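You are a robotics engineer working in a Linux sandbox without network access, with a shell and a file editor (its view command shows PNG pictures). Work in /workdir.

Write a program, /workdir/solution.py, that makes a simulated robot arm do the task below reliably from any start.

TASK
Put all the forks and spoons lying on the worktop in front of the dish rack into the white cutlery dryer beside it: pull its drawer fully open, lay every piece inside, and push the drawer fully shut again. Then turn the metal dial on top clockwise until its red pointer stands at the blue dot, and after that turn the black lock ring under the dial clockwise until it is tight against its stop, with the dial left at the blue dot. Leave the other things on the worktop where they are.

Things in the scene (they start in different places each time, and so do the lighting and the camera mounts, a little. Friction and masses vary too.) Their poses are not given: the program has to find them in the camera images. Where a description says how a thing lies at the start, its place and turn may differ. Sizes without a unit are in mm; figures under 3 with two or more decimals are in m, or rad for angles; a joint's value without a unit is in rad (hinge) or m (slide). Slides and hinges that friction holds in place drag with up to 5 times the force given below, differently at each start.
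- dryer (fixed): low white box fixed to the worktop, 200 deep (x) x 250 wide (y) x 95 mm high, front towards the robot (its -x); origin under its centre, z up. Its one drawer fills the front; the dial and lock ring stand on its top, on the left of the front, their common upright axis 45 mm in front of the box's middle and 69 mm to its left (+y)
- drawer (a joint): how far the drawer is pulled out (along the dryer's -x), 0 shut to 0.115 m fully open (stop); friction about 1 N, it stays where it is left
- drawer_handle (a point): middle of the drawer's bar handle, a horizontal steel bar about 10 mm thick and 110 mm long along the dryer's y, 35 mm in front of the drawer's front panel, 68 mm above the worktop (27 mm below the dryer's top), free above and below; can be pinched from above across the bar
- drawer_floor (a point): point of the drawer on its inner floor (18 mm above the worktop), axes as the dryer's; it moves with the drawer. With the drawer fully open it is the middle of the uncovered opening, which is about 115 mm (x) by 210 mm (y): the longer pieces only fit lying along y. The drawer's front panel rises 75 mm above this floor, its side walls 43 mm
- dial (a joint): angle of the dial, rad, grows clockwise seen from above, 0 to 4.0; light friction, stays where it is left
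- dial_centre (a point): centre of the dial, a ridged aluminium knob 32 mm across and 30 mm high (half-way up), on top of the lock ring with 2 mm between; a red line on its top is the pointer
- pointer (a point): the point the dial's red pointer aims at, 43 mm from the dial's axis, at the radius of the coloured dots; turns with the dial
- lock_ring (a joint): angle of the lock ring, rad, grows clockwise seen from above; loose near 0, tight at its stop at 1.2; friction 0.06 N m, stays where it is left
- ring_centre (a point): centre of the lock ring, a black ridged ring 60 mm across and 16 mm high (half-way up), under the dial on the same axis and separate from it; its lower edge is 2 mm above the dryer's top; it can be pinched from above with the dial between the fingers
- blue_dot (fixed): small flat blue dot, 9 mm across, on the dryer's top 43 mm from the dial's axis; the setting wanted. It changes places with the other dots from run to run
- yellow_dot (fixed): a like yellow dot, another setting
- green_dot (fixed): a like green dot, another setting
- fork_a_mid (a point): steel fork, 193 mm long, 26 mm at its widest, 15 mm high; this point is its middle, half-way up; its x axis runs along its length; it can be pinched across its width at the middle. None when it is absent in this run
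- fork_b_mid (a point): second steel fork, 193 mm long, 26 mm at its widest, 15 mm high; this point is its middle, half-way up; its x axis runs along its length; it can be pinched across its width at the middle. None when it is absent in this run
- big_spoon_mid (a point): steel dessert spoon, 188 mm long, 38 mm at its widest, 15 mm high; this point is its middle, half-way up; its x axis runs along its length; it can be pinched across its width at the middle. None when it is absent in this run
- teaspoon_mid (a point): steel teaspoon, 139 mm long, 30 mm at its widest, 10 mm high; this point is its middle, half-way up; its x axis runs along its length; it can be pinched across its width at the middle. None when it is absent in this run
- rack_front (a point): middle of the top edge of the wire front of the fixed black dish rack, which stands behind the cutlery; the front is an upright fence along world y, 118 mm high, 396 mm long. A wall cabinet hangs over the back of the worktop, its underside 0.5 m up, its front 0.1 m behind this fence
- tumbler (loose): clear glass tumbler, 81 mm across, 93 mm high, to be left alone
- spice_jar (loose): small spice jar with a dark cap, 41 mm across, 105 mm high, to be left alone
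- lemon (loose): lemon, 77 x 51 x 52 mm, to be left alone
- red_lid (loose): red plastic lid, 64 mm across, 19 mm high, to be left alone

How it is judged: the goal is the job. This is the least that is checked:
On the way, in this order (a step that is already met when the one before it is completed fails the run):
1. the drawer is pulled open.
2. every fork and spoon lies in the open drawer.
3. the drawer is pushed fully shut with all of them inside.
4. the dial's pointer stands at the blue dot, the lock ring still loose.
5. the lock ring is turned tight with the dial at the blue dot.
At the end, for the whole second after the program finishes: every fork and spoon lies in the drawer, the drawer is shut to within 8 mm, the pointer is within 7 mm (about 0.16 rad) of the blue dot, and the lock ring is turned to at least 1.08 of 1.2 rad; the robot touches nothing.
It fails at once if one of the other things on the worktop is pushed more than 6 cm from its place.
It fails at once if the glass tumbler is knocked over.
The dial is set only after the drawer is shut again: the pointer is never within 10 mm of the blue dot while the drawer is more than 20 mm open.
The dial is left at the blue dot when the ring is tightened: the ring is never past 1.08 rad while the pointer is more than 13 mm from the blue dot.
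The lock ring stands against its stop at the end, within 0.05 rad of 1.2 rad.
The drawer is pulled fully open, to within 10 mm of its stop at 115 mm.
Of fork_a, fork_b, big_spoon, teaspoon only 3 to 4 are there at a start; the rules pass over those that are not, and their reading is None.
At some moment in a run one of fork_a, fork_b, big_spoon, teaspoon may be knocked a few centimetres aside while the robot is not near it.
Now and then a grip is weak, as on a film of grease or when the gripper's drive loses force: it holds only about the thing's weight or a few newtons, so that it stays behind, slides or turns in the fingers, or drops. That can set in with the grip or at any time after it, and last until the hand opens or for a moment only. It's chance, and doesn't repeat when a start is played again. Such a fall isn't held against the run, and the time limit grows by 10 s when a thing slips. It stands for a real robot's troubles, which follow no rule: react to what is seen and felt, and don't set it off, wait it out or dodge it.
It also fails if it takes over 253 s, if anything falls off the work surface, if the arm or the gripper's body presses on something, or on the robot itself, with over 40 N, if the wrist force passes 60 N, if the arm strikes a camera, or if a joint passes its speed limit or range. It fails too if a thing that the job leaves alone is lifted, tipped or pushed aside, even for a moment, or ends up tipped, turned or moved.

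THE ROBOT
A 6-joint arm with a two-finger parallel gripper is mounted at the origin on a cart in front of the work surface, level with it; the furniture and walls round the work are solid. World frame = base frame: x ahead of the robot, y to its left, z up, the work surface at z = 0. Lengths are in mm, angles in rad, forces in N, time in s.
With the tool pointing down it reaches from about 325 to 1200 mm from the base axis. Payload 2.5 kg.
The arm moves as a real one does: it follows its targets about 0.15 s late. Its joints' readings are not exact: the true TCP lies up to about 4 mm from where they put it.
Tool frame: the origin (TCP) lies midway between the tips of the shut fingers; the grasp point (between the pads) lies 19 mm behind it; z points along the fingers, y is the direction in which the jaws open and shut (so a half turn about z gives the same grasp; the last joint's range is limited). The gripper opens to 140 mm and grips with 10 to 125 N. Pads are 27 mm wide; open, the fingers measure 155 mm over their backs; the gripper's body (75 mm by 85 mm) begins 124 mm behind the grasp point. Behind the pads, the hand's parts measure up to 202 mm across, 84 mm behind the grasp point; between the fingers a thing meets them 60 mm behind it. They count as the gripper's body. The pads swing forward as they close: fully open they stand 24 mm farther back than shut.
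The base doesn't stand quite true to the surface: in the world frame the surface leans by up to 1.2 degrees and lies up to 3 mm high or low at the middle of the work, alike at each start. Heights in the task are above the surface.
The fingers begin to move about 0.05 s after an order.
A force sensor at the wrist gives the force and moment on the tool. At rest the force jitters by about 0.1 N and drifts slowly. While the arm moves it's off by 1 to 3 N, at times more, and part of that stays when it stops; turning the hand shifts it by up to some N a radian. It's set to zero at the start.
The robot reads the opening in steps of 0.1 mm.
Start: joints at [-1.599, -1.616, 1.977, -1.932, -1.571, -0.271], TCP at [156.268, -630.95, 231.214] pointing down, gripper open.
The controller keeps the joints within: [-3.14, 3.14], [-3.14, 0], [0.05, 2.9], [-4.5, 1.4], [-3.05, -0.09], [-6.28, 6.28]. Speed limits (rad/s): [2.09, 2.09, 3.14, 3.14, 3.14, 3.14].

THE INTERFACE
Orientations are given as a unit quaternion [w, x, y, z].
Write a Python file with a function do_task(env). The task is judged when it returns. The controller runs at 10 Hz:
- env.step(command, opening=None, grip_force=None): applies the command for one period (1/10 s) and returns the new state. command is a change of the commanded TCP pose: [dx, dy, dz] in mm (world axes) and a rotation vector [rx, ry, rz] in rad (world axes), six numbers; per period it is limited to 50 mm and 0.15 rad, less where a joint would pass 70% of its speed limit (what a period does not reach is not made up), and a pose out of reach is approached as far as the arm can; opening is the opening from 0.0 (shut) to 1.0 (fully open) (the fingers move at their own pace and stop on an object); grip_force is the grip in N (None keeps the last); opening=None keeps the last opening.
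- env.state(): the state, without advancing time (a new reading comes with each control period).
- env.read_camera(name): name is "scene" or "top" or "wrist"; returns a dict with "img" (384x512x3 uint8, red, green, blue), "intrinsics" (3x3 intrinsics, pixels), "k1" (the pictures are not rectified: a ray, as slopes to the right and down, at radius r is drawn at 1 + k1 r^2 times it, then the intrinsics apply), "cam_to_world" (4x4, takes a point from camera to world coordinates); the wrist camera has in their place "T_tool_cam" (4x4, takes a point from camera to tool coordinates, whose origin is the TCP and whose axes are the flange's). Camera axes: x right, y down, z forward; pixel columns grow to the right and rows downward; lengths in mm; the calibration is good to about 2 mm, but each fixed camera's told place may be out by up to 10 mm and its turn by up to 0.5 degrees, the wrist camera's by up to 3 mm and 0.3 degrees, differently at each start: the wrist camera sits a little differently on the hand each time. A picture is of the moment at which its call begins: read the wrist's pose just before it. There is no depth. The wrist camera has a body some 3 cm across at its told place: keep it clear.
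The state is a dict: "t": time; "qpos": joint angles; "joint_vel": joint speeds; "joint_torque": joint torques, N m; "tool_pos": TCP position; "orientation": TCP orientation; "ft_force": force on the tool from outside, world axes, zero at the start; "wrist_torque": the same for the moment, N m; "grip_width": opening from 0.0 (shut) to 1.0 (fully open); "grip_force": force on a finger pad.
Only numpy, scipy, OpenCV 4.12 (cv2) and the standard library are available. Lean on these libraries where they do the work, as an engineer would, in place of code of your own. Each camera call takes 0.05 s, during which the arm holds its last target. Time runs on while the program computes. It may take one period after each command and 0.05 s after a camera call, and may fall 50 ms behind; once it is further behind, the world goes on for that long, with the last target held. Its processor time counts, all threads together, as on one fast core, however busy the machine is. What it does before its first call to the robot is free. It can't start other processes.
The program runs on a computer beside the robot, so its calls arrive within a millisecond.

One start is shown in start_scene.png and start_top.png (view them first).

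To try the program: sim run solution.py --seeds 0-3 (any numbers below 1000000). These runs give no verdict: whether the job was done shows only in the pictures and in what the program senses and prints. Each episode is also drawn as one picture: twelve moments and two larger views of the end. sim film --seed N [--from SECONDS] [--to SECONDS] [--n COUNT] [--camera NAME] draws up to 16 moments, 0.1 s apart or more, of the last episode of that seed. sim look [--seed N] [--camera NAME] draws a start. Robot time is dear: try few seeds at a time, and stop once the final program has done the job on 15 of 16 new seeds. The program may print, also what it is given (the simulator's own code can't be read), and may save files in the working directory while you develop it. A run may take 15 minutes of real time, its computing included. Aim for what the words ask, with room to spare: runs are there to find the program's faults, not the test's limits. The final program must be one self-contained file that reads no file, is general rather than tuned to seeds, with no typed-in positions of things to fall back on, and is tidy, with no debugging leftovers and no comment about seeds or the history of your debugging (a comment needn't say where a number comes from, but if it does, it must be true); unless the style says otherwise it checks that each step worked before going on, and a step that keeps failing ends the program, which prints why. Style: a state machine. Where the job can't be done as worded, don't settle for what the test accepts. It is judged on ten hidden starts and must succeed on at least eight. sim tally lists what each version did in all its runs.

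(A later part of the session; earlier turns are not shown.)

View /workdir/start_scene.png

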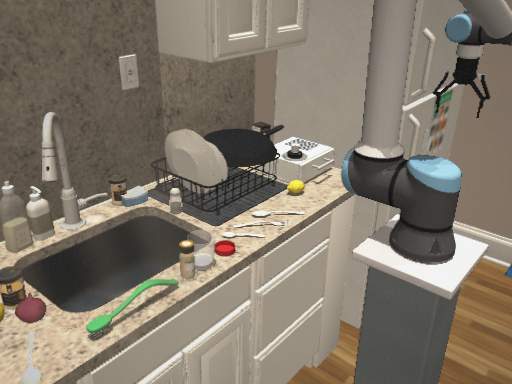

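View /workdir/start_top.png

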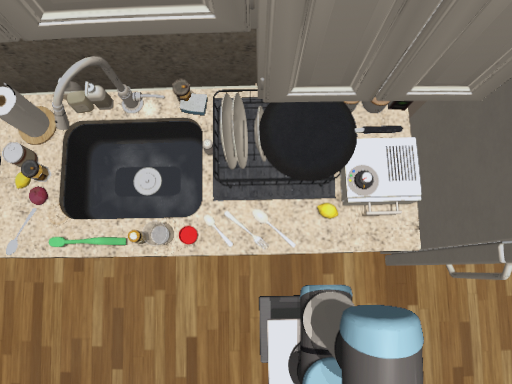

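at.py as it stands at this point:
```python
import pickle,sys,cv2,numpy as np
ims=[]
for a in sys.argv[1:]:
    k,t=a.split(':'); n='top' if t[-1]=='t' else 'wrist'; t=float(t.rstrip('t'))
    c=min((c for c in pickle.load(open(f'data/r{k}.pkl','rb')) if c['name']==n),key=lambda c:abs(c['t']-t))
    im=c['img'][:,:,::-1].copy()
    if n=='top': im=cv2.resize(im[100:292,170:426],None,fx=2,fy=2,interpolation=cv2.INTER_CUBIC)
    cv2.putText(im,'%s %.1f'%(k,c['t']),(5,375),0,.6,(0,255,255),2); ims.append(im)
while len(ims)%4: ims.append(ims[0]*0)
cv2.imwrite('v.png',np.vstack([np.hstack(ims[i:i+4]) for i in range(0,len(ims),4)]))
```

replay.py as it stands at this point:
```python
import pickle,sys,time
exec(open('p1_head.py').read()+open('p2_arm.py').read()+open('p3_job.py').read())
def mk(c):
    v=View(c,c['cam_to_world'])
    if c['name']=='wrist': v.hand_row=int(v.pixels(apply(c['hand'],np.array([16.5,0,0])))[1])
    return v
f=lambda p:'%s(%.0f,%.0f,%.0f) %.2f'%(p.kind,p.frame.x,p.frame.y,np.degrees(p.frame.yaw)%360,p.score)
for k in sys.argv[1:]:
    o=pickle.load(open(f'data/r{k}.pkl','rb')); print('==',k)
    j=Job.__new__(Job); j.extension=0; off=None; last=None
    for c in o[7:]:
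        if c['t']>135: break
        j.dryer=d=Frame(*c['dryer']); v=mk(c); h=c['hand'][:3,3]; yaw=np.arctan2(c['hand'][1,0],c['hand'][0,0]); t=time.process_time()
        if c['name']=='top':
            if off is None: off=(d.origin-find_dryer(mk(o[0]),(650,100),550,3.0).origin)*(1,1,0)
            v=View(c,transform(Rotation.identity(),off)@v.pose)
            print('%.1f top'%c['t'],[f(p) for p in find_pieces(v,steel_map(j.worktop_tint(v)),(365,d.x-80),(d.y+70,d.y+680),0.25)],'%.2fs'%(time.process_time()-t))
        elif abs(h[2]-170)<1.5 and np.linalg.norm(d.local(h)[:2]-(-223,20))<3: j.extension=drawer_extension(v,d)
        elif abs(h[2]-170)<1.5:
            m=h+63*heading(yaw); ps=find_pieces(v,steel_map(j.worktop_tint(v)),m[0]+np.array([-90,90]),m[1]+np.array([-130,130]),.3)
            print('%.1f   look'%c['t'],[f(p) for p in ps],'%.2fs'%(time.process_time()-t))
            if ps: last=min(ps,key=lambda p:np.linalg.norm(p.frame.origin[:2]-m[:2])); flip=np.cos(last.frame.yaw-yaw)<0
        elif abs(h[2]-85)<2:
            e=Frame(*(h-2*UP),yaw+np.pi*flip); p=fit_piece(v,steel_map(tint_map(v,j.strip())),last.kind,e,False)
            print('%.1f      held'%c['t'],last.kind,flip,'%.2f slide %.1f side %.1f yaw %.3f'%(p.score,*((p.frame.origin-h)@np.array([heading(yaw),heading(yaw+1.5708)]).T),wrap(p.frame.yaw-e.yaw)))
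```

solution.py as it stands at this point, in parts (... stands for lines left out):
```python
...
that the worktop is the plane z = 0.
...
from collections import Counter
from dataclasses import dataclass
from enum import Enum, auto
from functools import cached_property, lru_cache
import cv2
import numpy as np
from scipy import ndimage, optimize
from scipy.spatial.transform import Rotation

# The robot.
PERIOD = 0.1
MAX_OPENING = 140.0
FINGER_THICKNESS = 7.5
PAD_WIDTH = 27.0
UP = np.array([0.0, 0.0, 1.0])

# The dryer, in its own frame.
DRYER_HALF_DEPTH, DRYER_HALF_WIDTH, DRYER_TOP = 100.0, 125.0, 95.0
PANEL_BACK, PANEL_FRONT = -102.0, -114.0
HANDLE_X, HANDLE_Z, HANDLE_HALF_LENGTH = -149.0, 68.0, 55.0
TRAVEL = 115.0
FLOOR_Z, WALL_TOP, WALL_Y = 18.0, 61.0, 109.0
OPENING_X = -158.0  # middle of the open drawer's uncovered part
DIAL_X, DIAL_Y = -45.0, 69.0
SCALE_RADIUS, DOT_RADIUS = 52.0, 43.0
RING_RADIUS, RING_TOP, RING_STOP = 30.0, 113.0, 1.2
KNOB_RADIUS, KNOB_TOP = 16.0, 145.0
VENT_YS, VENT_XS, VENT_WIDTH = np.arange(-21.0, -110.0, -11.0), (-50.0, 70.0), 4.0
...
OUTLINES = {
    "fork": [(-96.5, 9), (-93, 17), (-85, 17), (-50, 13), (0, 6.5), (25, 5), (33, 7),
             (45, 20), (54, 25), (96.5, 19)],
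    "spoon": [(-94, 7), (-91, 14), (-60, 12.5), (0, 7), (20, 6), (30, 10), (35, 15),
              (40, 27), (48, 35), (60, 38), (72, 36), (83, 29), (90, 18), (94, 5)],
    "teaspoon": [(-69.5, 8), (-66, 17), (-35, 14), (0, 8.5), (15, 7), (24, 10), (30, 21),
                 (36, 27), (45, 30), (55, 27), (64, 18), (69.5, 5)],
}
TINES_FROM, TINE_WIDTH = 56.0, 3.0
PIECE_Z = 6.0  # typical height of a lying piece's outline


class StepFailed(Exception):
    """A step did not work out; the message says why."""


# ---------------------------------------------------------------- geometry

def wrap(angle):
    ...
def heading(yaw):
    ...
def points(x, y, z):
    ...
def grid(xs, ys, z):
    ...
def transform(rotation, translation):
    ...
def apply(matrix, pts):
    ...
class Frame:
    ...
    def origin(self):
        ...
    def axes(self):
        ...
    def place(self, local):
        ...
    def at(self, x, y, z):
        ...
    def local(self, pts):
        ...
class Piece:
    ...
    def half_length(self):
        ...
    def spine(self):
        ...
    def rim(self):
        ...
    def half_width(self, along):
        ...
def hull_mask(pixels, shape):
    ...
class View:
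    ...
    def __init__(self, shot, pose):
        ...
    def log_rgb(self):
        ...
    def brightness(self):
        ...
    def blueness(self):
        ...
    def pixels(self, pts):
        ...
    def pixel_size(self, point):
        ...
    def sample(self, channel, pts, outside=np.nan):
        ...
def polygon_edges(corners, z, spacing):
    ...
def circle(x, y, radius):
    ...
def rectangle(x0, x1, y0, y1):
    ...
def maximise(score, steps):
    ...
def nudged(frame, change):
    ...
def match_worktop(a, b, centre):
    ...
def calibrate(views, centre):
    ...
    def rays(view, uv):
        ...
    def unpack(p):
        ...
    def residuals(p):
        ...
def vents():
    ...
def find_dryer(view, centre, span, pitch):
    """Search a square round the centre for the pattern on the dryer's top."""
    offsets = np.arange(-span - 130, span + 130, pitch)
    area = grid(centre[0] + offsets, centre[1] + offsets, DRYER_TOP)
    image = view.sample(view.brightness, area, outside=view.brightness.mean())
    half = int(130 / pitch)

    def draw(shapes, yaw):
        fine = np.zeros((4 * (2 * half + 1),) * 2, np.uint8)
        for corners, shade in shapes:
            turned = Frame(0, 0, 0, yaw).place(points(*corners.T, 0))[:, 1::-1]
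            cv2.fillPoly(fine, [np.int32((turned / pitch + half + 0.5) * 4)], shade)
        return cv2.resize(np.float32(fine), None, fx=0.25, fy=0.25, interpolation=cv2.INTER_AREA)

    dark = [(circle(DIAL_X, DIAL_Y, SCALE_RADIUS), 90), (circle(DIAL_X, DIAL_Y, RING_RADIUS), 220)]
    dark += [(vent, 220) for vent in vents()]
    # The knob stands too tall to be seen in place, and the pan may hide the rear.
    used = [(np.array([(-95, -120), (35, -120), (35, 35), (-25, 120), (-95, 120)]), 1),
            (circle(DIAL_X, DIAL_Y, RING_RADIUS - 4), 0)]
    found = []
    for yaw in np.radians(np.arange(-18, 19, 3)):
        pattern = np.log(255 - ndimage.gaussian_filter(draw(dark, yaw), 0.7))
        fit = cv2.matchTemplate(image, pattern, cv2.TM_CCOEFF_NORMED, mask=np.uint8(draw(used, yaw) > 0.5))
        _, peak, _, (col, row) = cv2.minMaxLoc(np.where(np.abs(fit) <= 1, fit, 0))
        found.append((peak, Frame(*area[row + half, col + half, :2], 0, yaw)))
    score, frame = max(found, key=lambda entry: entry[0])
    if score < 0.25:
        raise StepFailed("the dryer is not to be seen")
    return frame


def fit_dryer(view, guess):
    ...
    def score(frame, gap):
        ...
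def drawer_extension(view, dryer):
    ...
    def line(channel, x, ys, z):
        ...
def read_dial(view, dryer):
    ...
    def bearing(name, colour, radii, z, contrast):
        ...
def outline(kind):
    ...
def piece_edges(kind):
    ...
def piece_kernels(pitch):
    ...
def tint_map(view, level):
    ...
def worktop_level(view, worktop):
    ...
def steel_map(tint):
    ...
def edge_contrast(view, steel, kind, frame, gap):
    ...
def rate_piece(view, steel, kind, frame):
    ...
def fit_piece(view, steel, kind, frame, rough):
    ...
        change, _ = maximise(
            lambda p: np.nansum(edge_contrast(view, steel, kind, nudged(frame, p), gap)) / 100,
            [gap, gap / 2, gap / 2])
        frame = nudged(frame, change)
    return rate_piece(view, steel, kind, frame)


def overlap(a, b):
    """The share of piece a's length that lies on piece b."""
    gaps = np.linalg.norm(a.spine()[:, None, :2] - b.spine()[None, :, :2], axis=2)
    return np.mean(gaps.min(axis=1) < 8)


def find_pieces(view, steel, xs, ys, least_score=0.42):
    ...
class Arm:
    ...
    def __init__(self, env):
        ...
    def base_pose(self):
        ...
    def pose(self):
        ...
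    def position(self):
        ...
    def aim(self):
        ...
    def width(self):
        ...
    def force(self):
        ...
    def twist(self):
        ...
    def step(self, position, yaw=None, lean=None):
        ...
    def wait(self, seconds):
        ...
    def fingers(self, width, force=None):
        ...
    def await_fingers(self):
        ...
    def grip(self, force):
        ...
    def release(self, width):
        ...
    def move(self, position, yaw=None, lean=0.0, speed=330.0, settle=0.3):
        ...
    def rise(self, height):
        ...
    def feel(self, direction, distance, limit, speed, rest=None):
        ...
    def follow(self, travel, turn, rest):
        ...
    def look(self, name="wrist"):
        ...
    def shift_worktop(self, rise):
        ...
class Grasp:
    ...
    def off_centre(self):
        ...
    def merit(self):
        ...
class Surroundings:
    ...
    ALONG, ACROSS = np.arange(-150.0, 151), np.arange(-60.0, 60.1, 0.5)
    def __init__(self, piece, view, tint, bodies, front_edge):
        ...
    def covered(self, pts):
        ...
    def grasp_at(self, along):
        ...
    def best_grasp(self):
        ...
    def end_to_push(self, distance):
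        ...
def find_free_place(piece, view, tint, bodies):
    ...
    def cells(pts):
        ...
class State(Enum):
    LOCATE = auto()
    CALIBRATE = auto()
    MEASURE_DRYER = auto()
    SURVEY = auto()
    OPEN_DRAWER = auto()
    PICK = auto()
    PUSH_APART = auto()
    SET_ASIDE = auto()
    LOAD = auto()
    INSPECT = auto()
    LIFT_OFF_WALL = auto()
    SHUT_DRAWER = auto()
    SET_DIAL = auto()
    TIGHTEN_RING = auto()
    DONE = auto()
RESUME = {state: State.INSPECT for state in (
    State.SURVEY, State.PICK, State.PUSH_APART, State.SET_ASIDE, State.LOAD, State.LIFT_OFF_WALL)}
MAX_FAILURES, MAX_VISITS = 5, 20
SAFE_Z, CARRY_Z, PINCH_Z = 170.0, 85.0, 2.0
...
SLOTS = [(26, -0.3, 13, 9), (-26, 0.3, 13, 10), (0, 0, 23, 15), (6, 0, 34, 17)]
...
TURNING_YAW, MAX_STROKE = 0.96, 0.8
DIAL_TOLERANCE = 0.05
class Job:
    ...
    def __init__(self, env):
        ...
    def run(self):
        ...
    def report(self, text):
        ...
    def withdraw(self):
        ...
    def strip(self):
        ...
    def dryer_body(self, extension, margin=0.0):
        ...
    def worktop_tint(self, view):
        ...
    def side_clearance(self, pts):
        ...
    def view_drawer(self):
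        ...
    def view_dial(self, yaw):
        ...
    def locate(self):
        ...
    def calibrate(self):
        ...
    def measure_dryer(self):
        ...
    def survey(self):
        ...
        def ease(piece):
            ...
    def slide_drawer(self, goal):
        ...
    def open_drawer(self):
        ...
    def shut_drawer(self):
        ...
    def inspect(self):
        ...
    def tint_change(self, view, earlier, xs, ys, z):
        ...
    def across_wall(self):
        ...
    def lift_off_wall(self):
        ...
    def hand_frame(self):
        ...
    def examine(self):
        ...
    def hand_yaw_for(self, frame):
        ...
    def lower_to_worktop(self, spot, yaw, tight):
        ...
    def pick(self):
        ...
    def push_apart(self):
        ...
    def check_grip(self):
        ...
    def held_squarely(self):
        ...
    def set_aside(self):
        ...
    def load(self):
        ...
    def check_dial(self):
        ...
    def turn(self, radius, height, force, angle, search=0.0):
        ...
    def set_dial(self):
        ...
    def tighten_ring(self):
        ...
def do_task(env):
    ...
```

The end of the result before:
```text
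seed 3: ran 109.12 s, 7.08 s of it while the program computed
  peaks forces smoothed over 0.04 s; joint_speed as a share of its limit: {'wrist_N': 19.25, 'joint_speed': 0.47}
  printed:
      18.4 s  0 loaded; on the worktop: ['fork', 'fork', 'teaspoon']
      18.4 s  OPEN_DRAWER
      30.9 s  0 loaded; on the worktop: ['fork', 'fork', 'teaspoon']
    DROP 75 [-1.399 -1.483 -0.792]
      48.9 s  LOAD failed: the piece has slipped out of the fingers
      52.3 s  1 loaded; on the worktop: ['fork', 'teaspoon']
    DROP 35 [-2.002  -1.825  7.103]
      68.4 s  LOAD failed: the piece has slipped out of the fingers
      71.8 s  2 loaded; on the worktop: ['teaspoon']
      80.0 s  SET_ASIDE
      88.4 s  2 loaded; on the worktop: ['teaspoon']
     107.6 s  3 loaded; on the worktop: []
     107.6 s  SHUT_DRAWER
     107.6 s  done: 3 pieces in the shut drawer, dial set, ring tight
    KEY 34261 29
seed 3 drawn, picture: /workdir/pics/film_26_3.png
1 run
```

```bash
cd /workdir; python3 at.py 34261:52.2 34261:71.7 34261:107.5 34261:107.6t; cat solution.py | sed -n '/^# ---.*state machine/,$p'; awk 'length>110' solution.py | wc -l; python3 -m pyflakes solution.py
```

View /workdir/v.png

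```text
# ------------------------------------------------------- the state machine

class State(Enum):
    LOCATE = auto()
    CALIBRATE = auto()
    MEASURE_DRYER = auto()
    SURVEY = auto()
    OPEN_DRAWER = auto()
    PICK = auto()
    PUSH_APART = auto()
    SET_ASIDE = auto()
    LOAD = auto()
    INSPECT = auto()
    LIFT_OFF_WALL = auto()
    SHUT_DRAWER = auto()
    SET_DIAL = auto()
    TIGHTEN_RING = auto()
    DONE = auto()


# The state from which a failed one is taken up again; those not named are simply repeated.
RESUME = {state: State.INSPECT for state in (
    State.SURVEY, State.PICK, State.PUSH_APART, State.SET_ASIDE, State.LOAD, State.LIFT_OFF_WALL)}
MAX_FAILURES, MAX_VISITS = 5, 20

SAFE_Z, CARRY_Z, PINCH_Z = 170.0, 85.0, 2.0
# Places in the drawer, in the order of filling: the offset from the opening's middle, the lean
# that keeps the hand clear of the rim, and the heights over the floor between which to feel.
SLOTS = [(26, -0.3, 13, 9), (-26, 0.3, 13, 10), (0, 0, 23, 15), (6, 0, 34, 17)]
# The pan on the rack overhangs the dryer's rear left. Strokes on the dial and the ring are short
# and centred on the yaw at which the hand's narrow side faces it.
TURNING_YAW, MAX_STROKE = 0.96, 0.8
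DIAL_TOLERANCE = 0.05


class Job:
    """Each state is a method that checks its own work and returns the next state."""

    def __init__(self, env):
        self.arm = Arm(env)
        self.failures = Counter()
        self.dryer = None
        self.top_error = np.zeros(3)        # correction of the top camera's told place
        self.front_edge = None              # x of the worktop's front edge
        self.height_felt = False
        self.opened = False
        self.extension = None               # how far the drawer stands out, when known
        self.total, self.loaded = None, 0
        self.pieces, self.top, self.top_tint = [], None, None  # the last survey
        self.target = self.push_end = None
        self.wrist_level = None             # the worktop's blueness in the last close look
        self.held = None                    # the piece in the hand, its frame relative to the hand
        self.held_width = self.held_slide = 0.0
        self.empty_drawer = self.last_drawer = None  # views into the open drawer
        self.in_transit = self.laid = False

    def run(self):
        state, visits = State.LOCATE, Counter()
        while state is not State.DONE:
            visits[state] += 1
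            if self.failures[state] >= MAX_FAILURES or visits[state] > MAX_VISITS:
                raise StepFailed(f"{state.name} keeps failing")
            self.report(state.name)
            try:
                state = getattr(self, state.name.lower())()
            except StepFailed as failure:
                self.report(f"{state.name} failed: {failure}")
                self.failures[state] += 1
                self.withdraw()
                state = RESUME.get(state, state)
        self.report(f"done: {self.loaded} pieces in the shut drawer, dial set, ring tight")

    def report(self, text):
        print(f"{self.arm.state['t']:6.1f} s  {text}")

    def withdraw(self):
        """Let go and back away upwards after a failure."""
        self.held = None
        if self.arm.aim[2] < SAFE_Z - 1:
            self.arm.release(min(self.arm.width + 12, MAX_OPENING))
            self.arm.rise(SAFE_Z)

    # ---- where things are

    def strip(self):
        """Points on the strip of worktop to the left of the drawer."""
        return self.dryer.origin + grid(np.arange(-235.0, -135, 5), np.arange(150.0, 620, 5), 0)

    def dryer_body(self, extension, margin=0.0):
        """Corners of the box that holds the dryer and its drawer, without the handle."""
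        side = DRYER_HALF_WIDTH + margin
        plan = rectangle(PANEL_FRONT - extension - margin, DRYER_HALF_DEPTH, -side, side)
        return self.dryer.place(np.vstack([points(*plan.T, z) for z in (0, DRYER_TOP)]))

    def worktop_tint(self, view):
        """The view's tint map with the dryer and its handle blanked out."""
        tint = tint_map(view, worktop_level(view, self.strip()))
        end = HANDLE_HALF_LENGTH + 8
        plan = rectangle(HANDLE_X - self.extension - 12, PANEL_FRONT, -end, end)
        for body in (self.dryer_body(self.extension, 6), self.dryer.place(points(*plan.T, HANDLE_Z))):
            local = (body - view.centre) @ view.pose[:3, :3]
            in_front = local[:, 2] > 0.45 * np.linalg.norm(local, axis=1)
            if in_front.sum() > 2:
                tint[hull_mask(view.pixels(body[in_front]), tint.shape)] = np.nan
        return tint

    def side_clearance(self, pts):
        """How far the points stay to the left of the drawer's path."""
        return self.dryer.local(pts)[..., 1].min() - DRYER_HALF_WIDTH

    def view_drawer(self):
        self.arm.rise(110)
        self.arm.fingers(34)
        self.arm.move(self.dryer.at(OPENING_X - 65, 20, SAFE_Z), self.dryer.yaw, settle=0.4)
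        view = self.arm.look()
        self.extension = drawer_extension(view, self.dryer)
        return view

    def view_dial(self, yaw):
        """A view from straight above the dial."""
        self.arm.rise(SAFE_Z)
        camera = self.arm.camera_place
        offset = Frame(0, 0, 0, yaw).at(camera[0], -camera[1], 0)
        self.arm.move(self.dryer.at(DIAL_X, DIAL_Y, SAFE_Z + 5) - offset, yaw, settle=0.4)
        return self.arm.look()

    def locate(self):
        top = self.arm.look("top")
        axis = top.pose[:3, 2]
        self.dryer = find_dryer(top, top.centre - axis * top.centre[2] / axis[2], 550, 3.0)
        # Draw the hand in before swinging round, to pass the fridge beside the worktop.
        for bearing, yaw in ((-1.2, -0.8), (-0.63, 0.0)):
            self.arm.move(390 * heading(bearing) + 270 * UP, yaw, settle=0)
        return State.CALIBRATE

    def calibrate(self):
        centre, views = self.strip().mean(axis=(0, 1)) * (1, 1, 0), []
        for offset, yaw in (((-60, -130, 170), 0), ((-40, 0, 130), 0),
                            ((-10, 0, 210), np.pi / 2), ((20, 0, 150), np.pi)):
            self.arm.move(centre + offset, yaw, settle=0.4)
            views.append(self.arm.look())
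        self.arm.camera_error, self.arm.worktop = calibrate(views, centre)
        self.arm.move(centre + (-30, -200, 220), np.pi / 4, settle=0)
        return State.MEASURE_DRYER

    def measure_dryer(self):
        view = self.view_dial(self.dryer.yaw)
        dryer = fit_dryer(view, find_dryer(view, self.dryer.origin, 35, 2.0))
        self.top_error = self.top_error + (dryer.origin - self.dryer.origin) * (1, 1, 0)
        self.dryer = dryer
        return State.INSPECT

    def survey(self):
        """List the pieces on the worktop from the top camera, and decide what comes next."""
        top = self.arm.look("top")
        self.top = View(top.shot, transform(Rotation.identity(), self.top_error) @ top.pose)
        self.top_tint = self.worktop_tint(self.top)
        x, y = self.dryer.x, self.dryer.y
        xs = np.arange(x - 400, x - 200)
        floor = np.nanmedian(self.top.sample(self.top_tint, grid(xs, np.arange(y + 150, y + 620, 5), 0)),
                             axis=1) < -0.3
        self.front_edge = xs[floor].max(initial=xs[0])
        search = (self.top, steel_map(self.top_tint), (self.front_edge - 15, x - 80), (y + 70, y + 680))
        self.pieces = find_pieces(*search)
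        if self.total is None:
            self.total = int(np.clip(len(self.pieces), 3, 4))
        # A piece that lies on the worktop beside the wall looks, from the wrist, to lie across it.
        if self.opened and self.across_wall() and all(self.side_clearance(p.rim()) > 35 for p in self.pieces):
            return State.LIFT_OFF_WALL
        if not self.pieces and self.loaded < self.total:
            self.pieces = find_pieces(*search, least_score=0.25)[:1]
            if not self.pieces:
                raise StepFailed(f"{self.total - self.loaded} of the pieces cannot be found")
        self.report(f"{self.loaded} loaded; on the worktop: {[p.kind for p in self.pieces]}")
        if not self.opened:
            in_way = [p for p in self.pieces
                      if self.side_clearance(p.rim()) < 8 or self.side_clearance(p.frame.origin) < 45]
            if not in_way:
                return State.OPEN_DRAWER
            self.target = in_way[0]
            return State.PICK
        if not self.pieces:
            return State.SHUT_DRAWER

        def ease(piece):
            gaps = [np.linalg.norm(other.spine() - piece.frame.origin, axis=1).min()
                    for other in self.pieces if other is not piece]
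            return min(gaps + [55]) - 0.01 * piece.frame.y

        self.target = max(self.pieces, key=ease)
        return State.PICK

    # ---- the drawer

    def slide_drawer(self, goal):
        """Pinch the handle and slide the drawer to the stop at the goal; tells whether it was felt."""
        if self.extension is None:
            self.view_drawer()
        arm, start, self.extension = self.arm, self.extension, None
        handle = np.array([HANDLE_X - start, 0, HANDLE_Z - 12])
        arm.fingers(34)
        arm.move(self.dryer.place(handle + 75 * UP), self.dryer.yaw + np.pi / 2, settle=0.1)
        arm.move(self.dryer.place(handle), speed=130)
        rest = arm.force
        arm.grip(20)
        if not 5 < arm.width < 14:
            raise StepFailed("the handle is not between the fingers")
        direction = np.sign(TRAVEL / 2 - goal) * self.dryer.axes[0]
        left, speed, stopped = abs(goal - start), 0.0, False
        while left > -7 and not stopped:
            # A piece caught in the gap would stop the drawer over the last part of its way in.
            caution = 15 if goal == 0 and left < 40 else 70
            speed = min(speed + 20, caution, max(4.0, 2.5 * (left - 3)))
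            arm.follow(direction * speed * PERIOD, 0, rest)
            left -= speed * PERIOD
            stopped = (rest - arm.force) @ direction > 11
        arm.step(arm.aim - direction * (1 + speed * 0.15))
        arm.release(34)
        return stopped

    def open_drawer(self):
        stopped = self.slide_drawer(TRAVEL)
        self.view_drawer()
        if not stopped or self.extension < TRAVEL - 4:
            raise StepFailed(f"the drawer has not reached its stop ({self.extension:.0f} mm out)")
        self.opened = True
        return State.INSPECT

    def shut_drawer(self):
        stopped = self.slide_drawer(0.0)
        self.view_drawer()
        if stopped and self.extension < 3:
            return State.SET_DIAL
        if not stopped:
            raise StepFailed(f"the drawer is still open {self.extension:.0f} mm")
        self.report(f"the drawer jams {self.extension:.0f} mm out")
        self.failures[State.SHUT_DRAWER] += 1
        return State.OPEN_DRAWER

    def inspect(self):
        """Check that the drawer is still fully open, and whether a piece has arrived in it."""
        view = self.view_drawer()
        if not self.opened:
            return State.SURVEY
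        if self.extension < TRAVEL - 6:
            return State.OPEN_DRAWER
        if self.in_transit:
            change = self.tint_change(view, self.last_drawer, OPENING_X + np.arange(-50.0, 51),
                                      np.arange(-100.0, 101), FLOOR_Z + PIECE_Z)
            arrived = ndimage.binary_opening(np.abs(change) > 0.025, iterations=2).sum() > 300
            self.loaded += bool(self.laid or arrived)
        self.empty_drawer, self.last_drawer = self.empty_drawer or view, view
        self.in_transit = self.laid = False
        return State.SURVEY

    def tint_change(self, view, earlier, xs, ys, z):
        """How much bluer a patch in the dryer's frame is than in an earlier view from the same place."""
        patch = self.dryer.place(grid(xs, ys, z))
        now, before = (v.sample(v.blueness, patch, outside=0) for v in (view, earlier))
        return ndimage.gaussian_filter(now - before, 1.5)

    def across_wall(self):
        """Where steel sticks out over the drawer's left wall: its x and its outermost y, or None."""
        xs, ys = OPENING_X + np.arange(-50.0, 51), np.arange(WALL_Y + 3, WALL_Y + 130)
        change = self.tint_change(self.last_drawer, self.empty_drawer, xs, ys, WALL_TOP + 2)
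        labels, _ = ndimage.label(change > 0.055)
        for label in np.unique(labels[:, 0]):
            rows, cols = np.nonzero(labels == label)
            if label and np.sum(cols == 3) >= 4:
                return xs[rows[cols < 20]].mean(), ys[cols.max()]
        return None

    def lift_off_wall(self):
        """Pinch a piece that has fallen across the wall, to put it back on the worktop."""
        arm, (x, tip) = self.arm, self.across_wall()
        x = np.clip(x, OPENING_X - 14, OPENING_X + 14)
        y = WALL_Y + 20 if tip > WALL_Y + 25 else WALL_Y - 24
        arm.fingers(44)
        arm.move(self.dryer.at(x, y, 110), self.dryer.yaw + np.pi / 2, settle=0.1)
        arm.move(self.dryer.at(x, y, WALL_TOP + 15), speed=60)
        arm.feel(-UP, 32, 3, 6)
        arm.grip(30)
        if arm.width < 4:
            raise StepFailed("the piece across the wall was missed")
        middle = tip - self.target.half_length
        self.held = Piece(self.target.kind, Frame(middle - y, 0, 0, 0))
        self.target = Piece(self.target.kind, Frame(*self.dryer.at(x, WALL_Y + 150, 0), arm.yaw))
        self.loaded = max(self.loaded - 1, 0)
        arm.rise(SAFE_Z - 20)
        return State.SET_ASIDE

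    # ---- the cutlery

    def hand_frame(self):
        return Frame(*self.arm.position, self.arm.yaw)

    def examine(self):
        """Look down on the target from close by; returns the surroundings of the pieces there."""
        frame = self.target.frame
        for _ in range(3):
            yaw = frame.yaw % np.pi
            if np.linalg.norm(frame.origin - 80 * heading(yaw)) < 345:
                yaw += np.pi
            self.arm.move(frame.origin - 80 * heading(yaw) + 190 * UP, yaw, settle=0.4)
            view = self.arm.look()
            tint, self.wrist_level = self.worktop_tint(view), worktop_level(view, self.strip())
            found = find_pieces(view, steel_map(tint), frame.x + np.array([-90, 90]),
                                frame.y + np.array([-130, 130]), least_score=0.35)
            if not found:
                break
            nearest = min(found, key=lambda p: np.linalg.norm(p.frame.origin - frame.origin))
            if (np.linalg.norm(nearest.frame.origin - frame.origin) > 15
                    or abs(np.sin(nearest.frame.yaw - yaw)) > 0.3):
                frame = nearest.frame
                continue
            alongside = [p for p in found if p is nearest or (
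                self.opened and p.seen > 0.97 and p.score > 0.6
                and np.linalg.norm(p.frame.origin - nearest.frame.origin) < 45
                and abs(np.sin(p.frame.yaw - yaw)) < 0.3)]
            fixed = [self.dryer_body(self.extension, 20)]
            return [Surroundings(piece, view, tint, fixed + [p.rim() for p in found if p is not piece],
                                 self.front_edge) for piece in alongside]
        raise StepFailed("the piece is not where the top camera saw it")

    def hand_yaw_for(self, frame):
        """The yaw nearest the present one that lines the hand up with the frame."""
        return self.arm.yaw + wrap(2 * (frame.yaw - self.arm.yaw)) / 2

    def lower_to_worktop(self, spot, yaw, tight):
        """Bring the fingertips down to pinching height; the first time, feel for the worktop."""
        arm = self.arm
        start = 14.0 if tight else 3.5 if self.height_felt else 5.0
        end = PINCH_Z if self.height_felt else -5.0
        arm.move(spot + 60 * UP, yaw, settle=0.2)
        arm.move(spot + start * UP, speed=110)
        contact = arm.feel(-UP, start - end, 3, 2.0 if tight else 1.5)
        if contact is not None and contact[2] > 4.0:
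            raise StepFailed("a finger has come down on something")
        if contact is not None and not self.height_felt:
            arm.shift_worktop(contact[2])
            self.height_felt = True
            arm.move(spot + PINCH_Z * UP, settle=0.1)

    def pick(self):
        arm, nearby = self.arm, self.examine()
        grasps = [grasp for grasp in (place.best_grasp() for place in nearby) if grasp]
        if not grasps:
            for place in nearby:
                self.target, self.push_end = place.piece, place.end_to_push(35)
                if self.push_end:
                    return State.PUSH_APART
            raise StepFailed("there is no room for the fingers")
        grasp = max(grasps, key=lambda g: g.merit)
        self.target = piece = grasp.piece
        arm.fingers(grasp.opening)
        self.lower_to_worktop(piece.frame.at(grasp.along, grasp.across, 0),
                              self.hand_yaw_for(piece.frame), tight=grasp.margin < 3)
        arm.grip(20)
        if not 4 < arm.width < grasp.opening - 1:
            raise StepFailed(f"the fingers shut to {arm.width:.0f} mm, not on the piece")
        hand = self.hand_frame()
        self.held = Piece(piece.kind, Frame(hand.local(piece.frame.origin)[0], 0, -hand.z,
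                                            piece.frame.yaw - hand.yaw))
        self.held_width = arm.width
        tucked = max(4 - self.side_clearance(piece.rim()), 0) if self.opened else 0
        retreat = grasp.retreat + tucked * self.dryer.axes[1]
        if retreat.any():
            arm.move(arm.aim + retreat, speed=50, settle=0)
        return State.LOAD if self.opened and not grasp.off_centre else State.SET_ASIDE

    def push_apart(self):
        """Push a piece along its length, so that its end stands clear of its neighbour."""
        frame, end = self.target.frame, self.push_end
        self.arm.fingers(0)
        self.lower_to_worktop(frame.at(end * (self.target.half_length + PAD_WIDTH / 2 + 6), 0, 0),
                              self.hand_yaw_for(frame), tight=False)
        self.arm.feel(-end * frame.axes[0], 6 + 35, 5, 15)
        self.arm.move(self.arm.aim + 4 * end * frame.axes[0], settle=0)
        return State.INSPECT

    def check_grip(self):
        if self.arm.width < 3:
            raise StepFailed("the piece has slipped out of the fingers")

    def held_squarely(self):
        """Whether the wrist camera sees the piece much as it was gripped; notes a slight slide."""
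        self.check_grip()
        view, hand, held = self.arm.look(), self.hand_frame(), self.held
        steel = steel_map(tint_map(view, self.wrist_level))
        guesses = [Frame(*hand.at(held.frame.x + slide, 0, held.frame.z), hand.yaw + held.frame.yaw)
                   for slide in np.arange(-14, 15, 2)]
        guess = max(guesses, key=lambda frame: rate_piece(view, steel, held.kind, frame).score)
        fit = fit_piece(view, steel, held.kind, guess, rough=False)
        self.held_slide = hand.local(fit.frame.origin)[0] - held.frame.x
        return (fit.score > 0.45 and abs(self.held_slide) < 5.5
                and abs(wrap(fit.frame.yaw - guess.yaw)) < 0.12)

    def set_aside(self):
        """Lay the held piece down on a free part of the worktop."""
        arm, target = self.arm, self.target
        bodies = [p.rim() for p in self.pieces if overlap(target, p) < 0.5] + [self.dryer_body(TRAVEL, 15)]
        place = find_free_place(target, self.top, self.top_tint, bodies)
        yaw = self.hand_yaw_for(place)
        spot = place.origin - self.held.frame.x * heading(yaw)
        height = max(arm.aim[2], 70)
        arm.rise(height)
        self.check_grip()
        arm.move(spot + height * UP, yaw, speed=200, settle=0.1)
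        self.check_grip()
        arm.move(spot + 12 * UP, speed=70)
        arm.feel(-UP, 7.5, 3, 5)
        arm.release(arm.width + 10)
        self.held, self.in_transit = None, False
        return State.INSPECT

    def load(self):
        arm, dryer = self.arm, self.dryer
        offset, lean, high, low = SLOTS[min(self.loaded, len(SLOTS) - 1)]
        y, yaw = -self.held.frame.x, dryer.yaw + np.pi / 2
        entry = dryer.at(OPENING_X - 26, y + DRYER_HALF_WIDTH + 110, CARRY_Z)
        for station, turn in ((np.r_[arm.aim[:2], CARRY_Z], arm.yaw), (entry, yaw)):
            arm.move(station, turn, speed=260)
            if not self.held_squarely():
                self.report("the piece has shifted in the fingers")
                self.failures[State.LOAD] += 1
                arm.rise(SAFE_Z - 20)
                return State.SET_ASIDE
        self.in_transit = True
        y -= self.held_slide
        arm.move(dryer.at(OPENING_X - 8, y, CARRY_Z), settle=0.1)
        self.check_grip()
        arm.move(dryer.at(OPENING_X + offset * 0.4, y, 72), lean=lean, settle=0)
        arm.move(dryer.at(OPENING_X + offset, y, FLOOR_Z + high), lean=lean, speed=90)
        arm.feel(-UP, high - low, 3, 4)
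        self.laid = arm.width > 3
        arm.release(self.held_width + 11)
        arm.move(dryer.at(OPENING_X, y, 110), lean=lean, settle=0)
        self.held = None
        return State.INSPECT

    # ---- the dial and the lock ring

    def check_dial(self):
        """The turn that the dial still lacks, and the ring's angle."""
        view = self.view_dial(TURNING_YAW)
        pointer, dot, ring = read_dial(view, fit_dryer(view, self.dryer))
        self.report(f"pointer {pointer:.2f}, blue dot {dot:.2f}, ring {ring:.2f} rad")
        return dot - pointer, ring

    def turn(self, radius, height, force, angle, search=0.0):
        """Pinch what stands on the dial's axis and turn it clockwise by the angle.

        With a search angle it then creeps on that far; tells whether it met a stop.
        """
        arm = self.arm
        arm.fingers(2 * radius + 20)
        arm.move(self.dryer.at(DIAL_X, DIAL_Y, SAFE_Z - 10), TURNING_YAW + (angle + search / 2) / 2, settle=0.1)
        arm.move(self.dryer.at(DIAL_X, DIAL_Y, height), speed=110)
        rest, untwisted = arm.force, arm.twist
        arm.grip(force)
        if abs(arm.width - 2 * radius) > 6:
            raise StepFailed(f"the fingers shut to {arm.width:.0f} mm")
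        count = int(abs(angle) / 0.05) + 1
        turns = [angle / count] * count + [0.008] * int(search / 0.008) + [0.0] * 3
        stopped = False
        for turn in turns:
            arm.follow(np.zeros(3), -turn, rest)
            if arm.twist - untwisted > 0.7:
                stopped = True
                break
        arm.release(2 * radius + 20)
        return stopped

    def set_dial(self):
        for _ in range(6):
            lacking, _ = self.check_dial()
            if abs(lacking) < DIAL_TOLERANCE:
                return State.TIGHTEN_RING
            self.turn(KNOB_RADIUS, RING_TOP + 9, 15, lacking / np.ceil(abs(lacking) / MAX_STROKE))
        raise StepFailed("the pointer does not come to the blue dot")

    def tighten_ring(self):
        stopped = False
        for _ in range(6):
            lacking, ring = self.check_dial()
            if abs(lacking) > 2 * DIAL_TOLERANCE:
                return State.SET_DIAL
            left = RING_STOP - ring
            if stopped and left < 0.04:
                return State.DONE
            stroke = (left / 2, 0) if left > MAX_STROKE else (max(left - 0.06, 0), 0.16)
            stopped = self.turn(RING_RADIUS, RING_TOP - 13, 35, *stroke)
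        raise StepFailed("the ring does not come to its stop")


def do_task(env):
    cv2.setNumThreads(1)
    piece_kernels(3.0)
    job = Job(env)
    try:
        job.run()
    except StepFailed as failure:
        job.report(f"giving up: {failure}")
1
```

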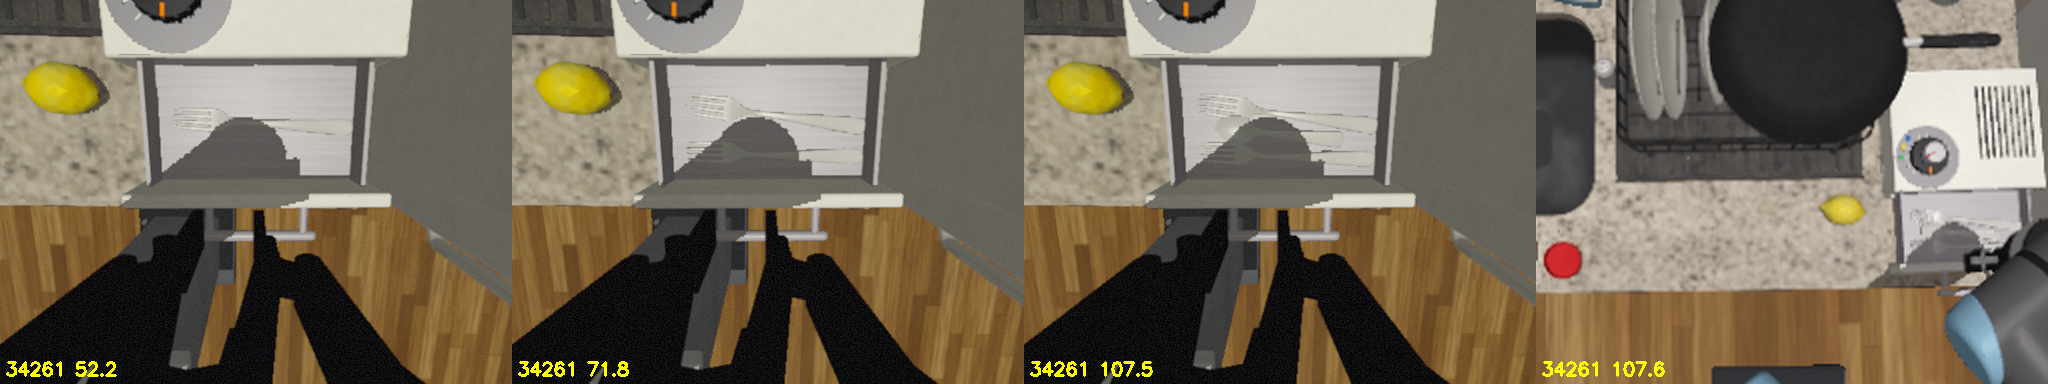

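```bash
cd /workdir; python3 - <<'E'
s=open('p1_head.py').read()
s=s.replace("def overlap(a, b):",'''def find_tumbler(view, steel, xs, ys):
    """The middle of the tumbler's foot, a grey disc, if there is one in the given ranges."""
    pitch, half = 3.0, 19
    area = grid(*(np.arange(low - half * pitch, high + (half + 1) * pitch, pitch)
                  for low, high in (xs, ys)), 0)
    radius = pitch * np.hypot(*np.mgrid[-half:half + 1, -half:half + 1])
    foot, band = radius < 30, (radius > 46) & (radius < 57)
    fit = cv2.matchTemplate(np.nan_to_num(view.sample(steel, area)),
                            np.float32(foot / foot.sum() - 1.5 * band / band.sum()), cv2.TM_CCORR)
    _, peak, _, (col, row) = cv2.minMaxLoc(fit)
    return area[row + half, col + half] if peak > 0.3 else None


def overlap(a, b):''')
s=s.replace("PIECE_Z = 6.0","TUMBLER_RADIUS = 40.5\nPIECE_Z = 6.0")
s=s.replace("TUMBLER_RADIUS = 40.5\nPIECE_Z = 6.0  # typical height of a lying piece's outline\n","PIECE_Z = 6.0  # typical height of a lying piece's outline\n\nTUMBLER_RADIUS = 40.5\n")
s=s.replace("if score < 0.25:\n        raise StepFailed(\"the dryer","if score < 0.4:\n        raise StepFailed(\"the dryer")
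s=s.replace("PAD_WIDTH = 27.0\n","PAD_WIDTH = 27.0\nKNUCKLE_OVERHANG = 24.0  # how far the fingers' knuckles stand out beyond the pads' backs\n")
open('p1_head.py','w').write(s)
s=open('p3_job.py').read()
s=s.replace('''            self.total = int(np.clip(len(self.pieces), 3, 4))
''','''            self.total = int(np.clip(len(self.pieces), 3, 4))
            self.tumbler = find_tumbler(*search[:2], (self.front_edge + 30, self.front_edge + 110),
                                        (y + 150, y + 850))
''')
s=s.replace("        self.height_felt = False\n","        self.tumbler = None\n        self.height_felt = False\n")
s=s.replace('''    def worktop_tint(self''','''    def tall_bodies(self, extension):
        """Outlines that the fingertips must stay out of, for the knuckles to clear tall things."""
        bodies = [self.dryer_body(extension, KNUCKLE_OVERHANG - 4)]
        if self.tumbler is not None:
            bodies.append(points(*circle(*self.tumbler[:2], TUMBLER_RADIUS + KNUCKLE_OVERHANG + 10).T, 0))
        return bodies

    def worktop_tint(self''')
s=s.replace("fixed = [self.dryer_body(self.extension, 20)]","fixed = self.tall_bodies(self.extension)").replace("+ [self.dryer_body(TRAVEL, 15)]","+ self.tall_bodies(TRAVEL)")
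s=s.replace('''            self.loaded += bool(self.laid or arrived)
''','''            self.loaded += bool(self.laid or arrived)
            self.jumbled |= not self.laid
''')
s=s.replace('''        self.in_transit = self.laid = False

    def run''','''        self.in_transit = self.laid = False  # a piece was carried in; it was held until let go
        self.jumbled = False                # a piece may lie out of its slot

    def run''')
s=s.replace('''SLOTS[min(self.loaded, len(SLOTS) - 1)]
''','''SLOTS[min(self.loaded, len(SLOTS) - 1)]
        if self.jumbled:
            high, low = SLOTS[-1][2:]
''').replace("arm.feel(-UP, high - low, 3, 4)","arm.feel(-UP, high - low, 3, 3)")
s=s.replace('''        if self.opened and self.across_wall() and all(self.side_clearance(p.rim()) > 35 for p in self.pieces):
''','''        beside_wall = any(self.side_clearance(p.rim()) < 35 for p in self.pieces)
        if self.opened and not beside_wall and self.across_wall():
''')
s=s.replace('''        arm.move(self.dryer.at(DIAL_X, DIAL_Y, SAFE_Z - 10), TURNING_YAW + (angle + search / 2) / 2, settle=0.1)
''','''        yaw = TURNING_YAW + angle / 2 + search / 4
        arm.move(self.dryer.at(DIAL_X, DIAL_Y, SAFE_Z - 10), yaw, settle=0.1)
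''')
s=s.replace("        self.held, self.in_transit = None, False\n","        self.held = None\n")
open('p3_job.py','w').write(s)
E
cat p1_head.py p2_arm.py p3_job.py > solution.py; python3 - <<'E'
import sys,glob; sys.argv=sys.argv[:1]
exec(open('replay.py').read())
for fn in sorted(glob.glob('data/[rd]*.pkl')):
    c=pickle.load(open(fn,'rb'))[0]; v=View(c,c['cam_to_world'])
    t=tint_map(v,worktop_level(v,grid(np.arange(400,500,5.),np.arange(-80,380,5.),0)))
    print(fn,find_tumbler(v,steel_map(t),(395,475),(-85,615)))
E
```

```text
data/d11.pkl [425. 503.   0.]
data/d14.pkl [425. 539.   0.]
data/d17.pkl [416. 518.   0.]
data/d20.pkl [422. 521.   0.]
data/d23.pkl [434. 506.   0.]
data/d8.pkl [437. 497.   0.]
data/r31560.pkl [437. 497.   0.]
data/r31585.pkl [425. 503.   0.]
data/r31627.pkl [425. 539.   0.]
data/r32775.pkl [440. 521.   0.]
data/r33553.pkl [416. 518.   0.]
data/r33842.pkl [428. 536.   0.]
data/r34261.pkl [437. 506.   0.]
data/r34685.pkl [422. 521.   0.]
```

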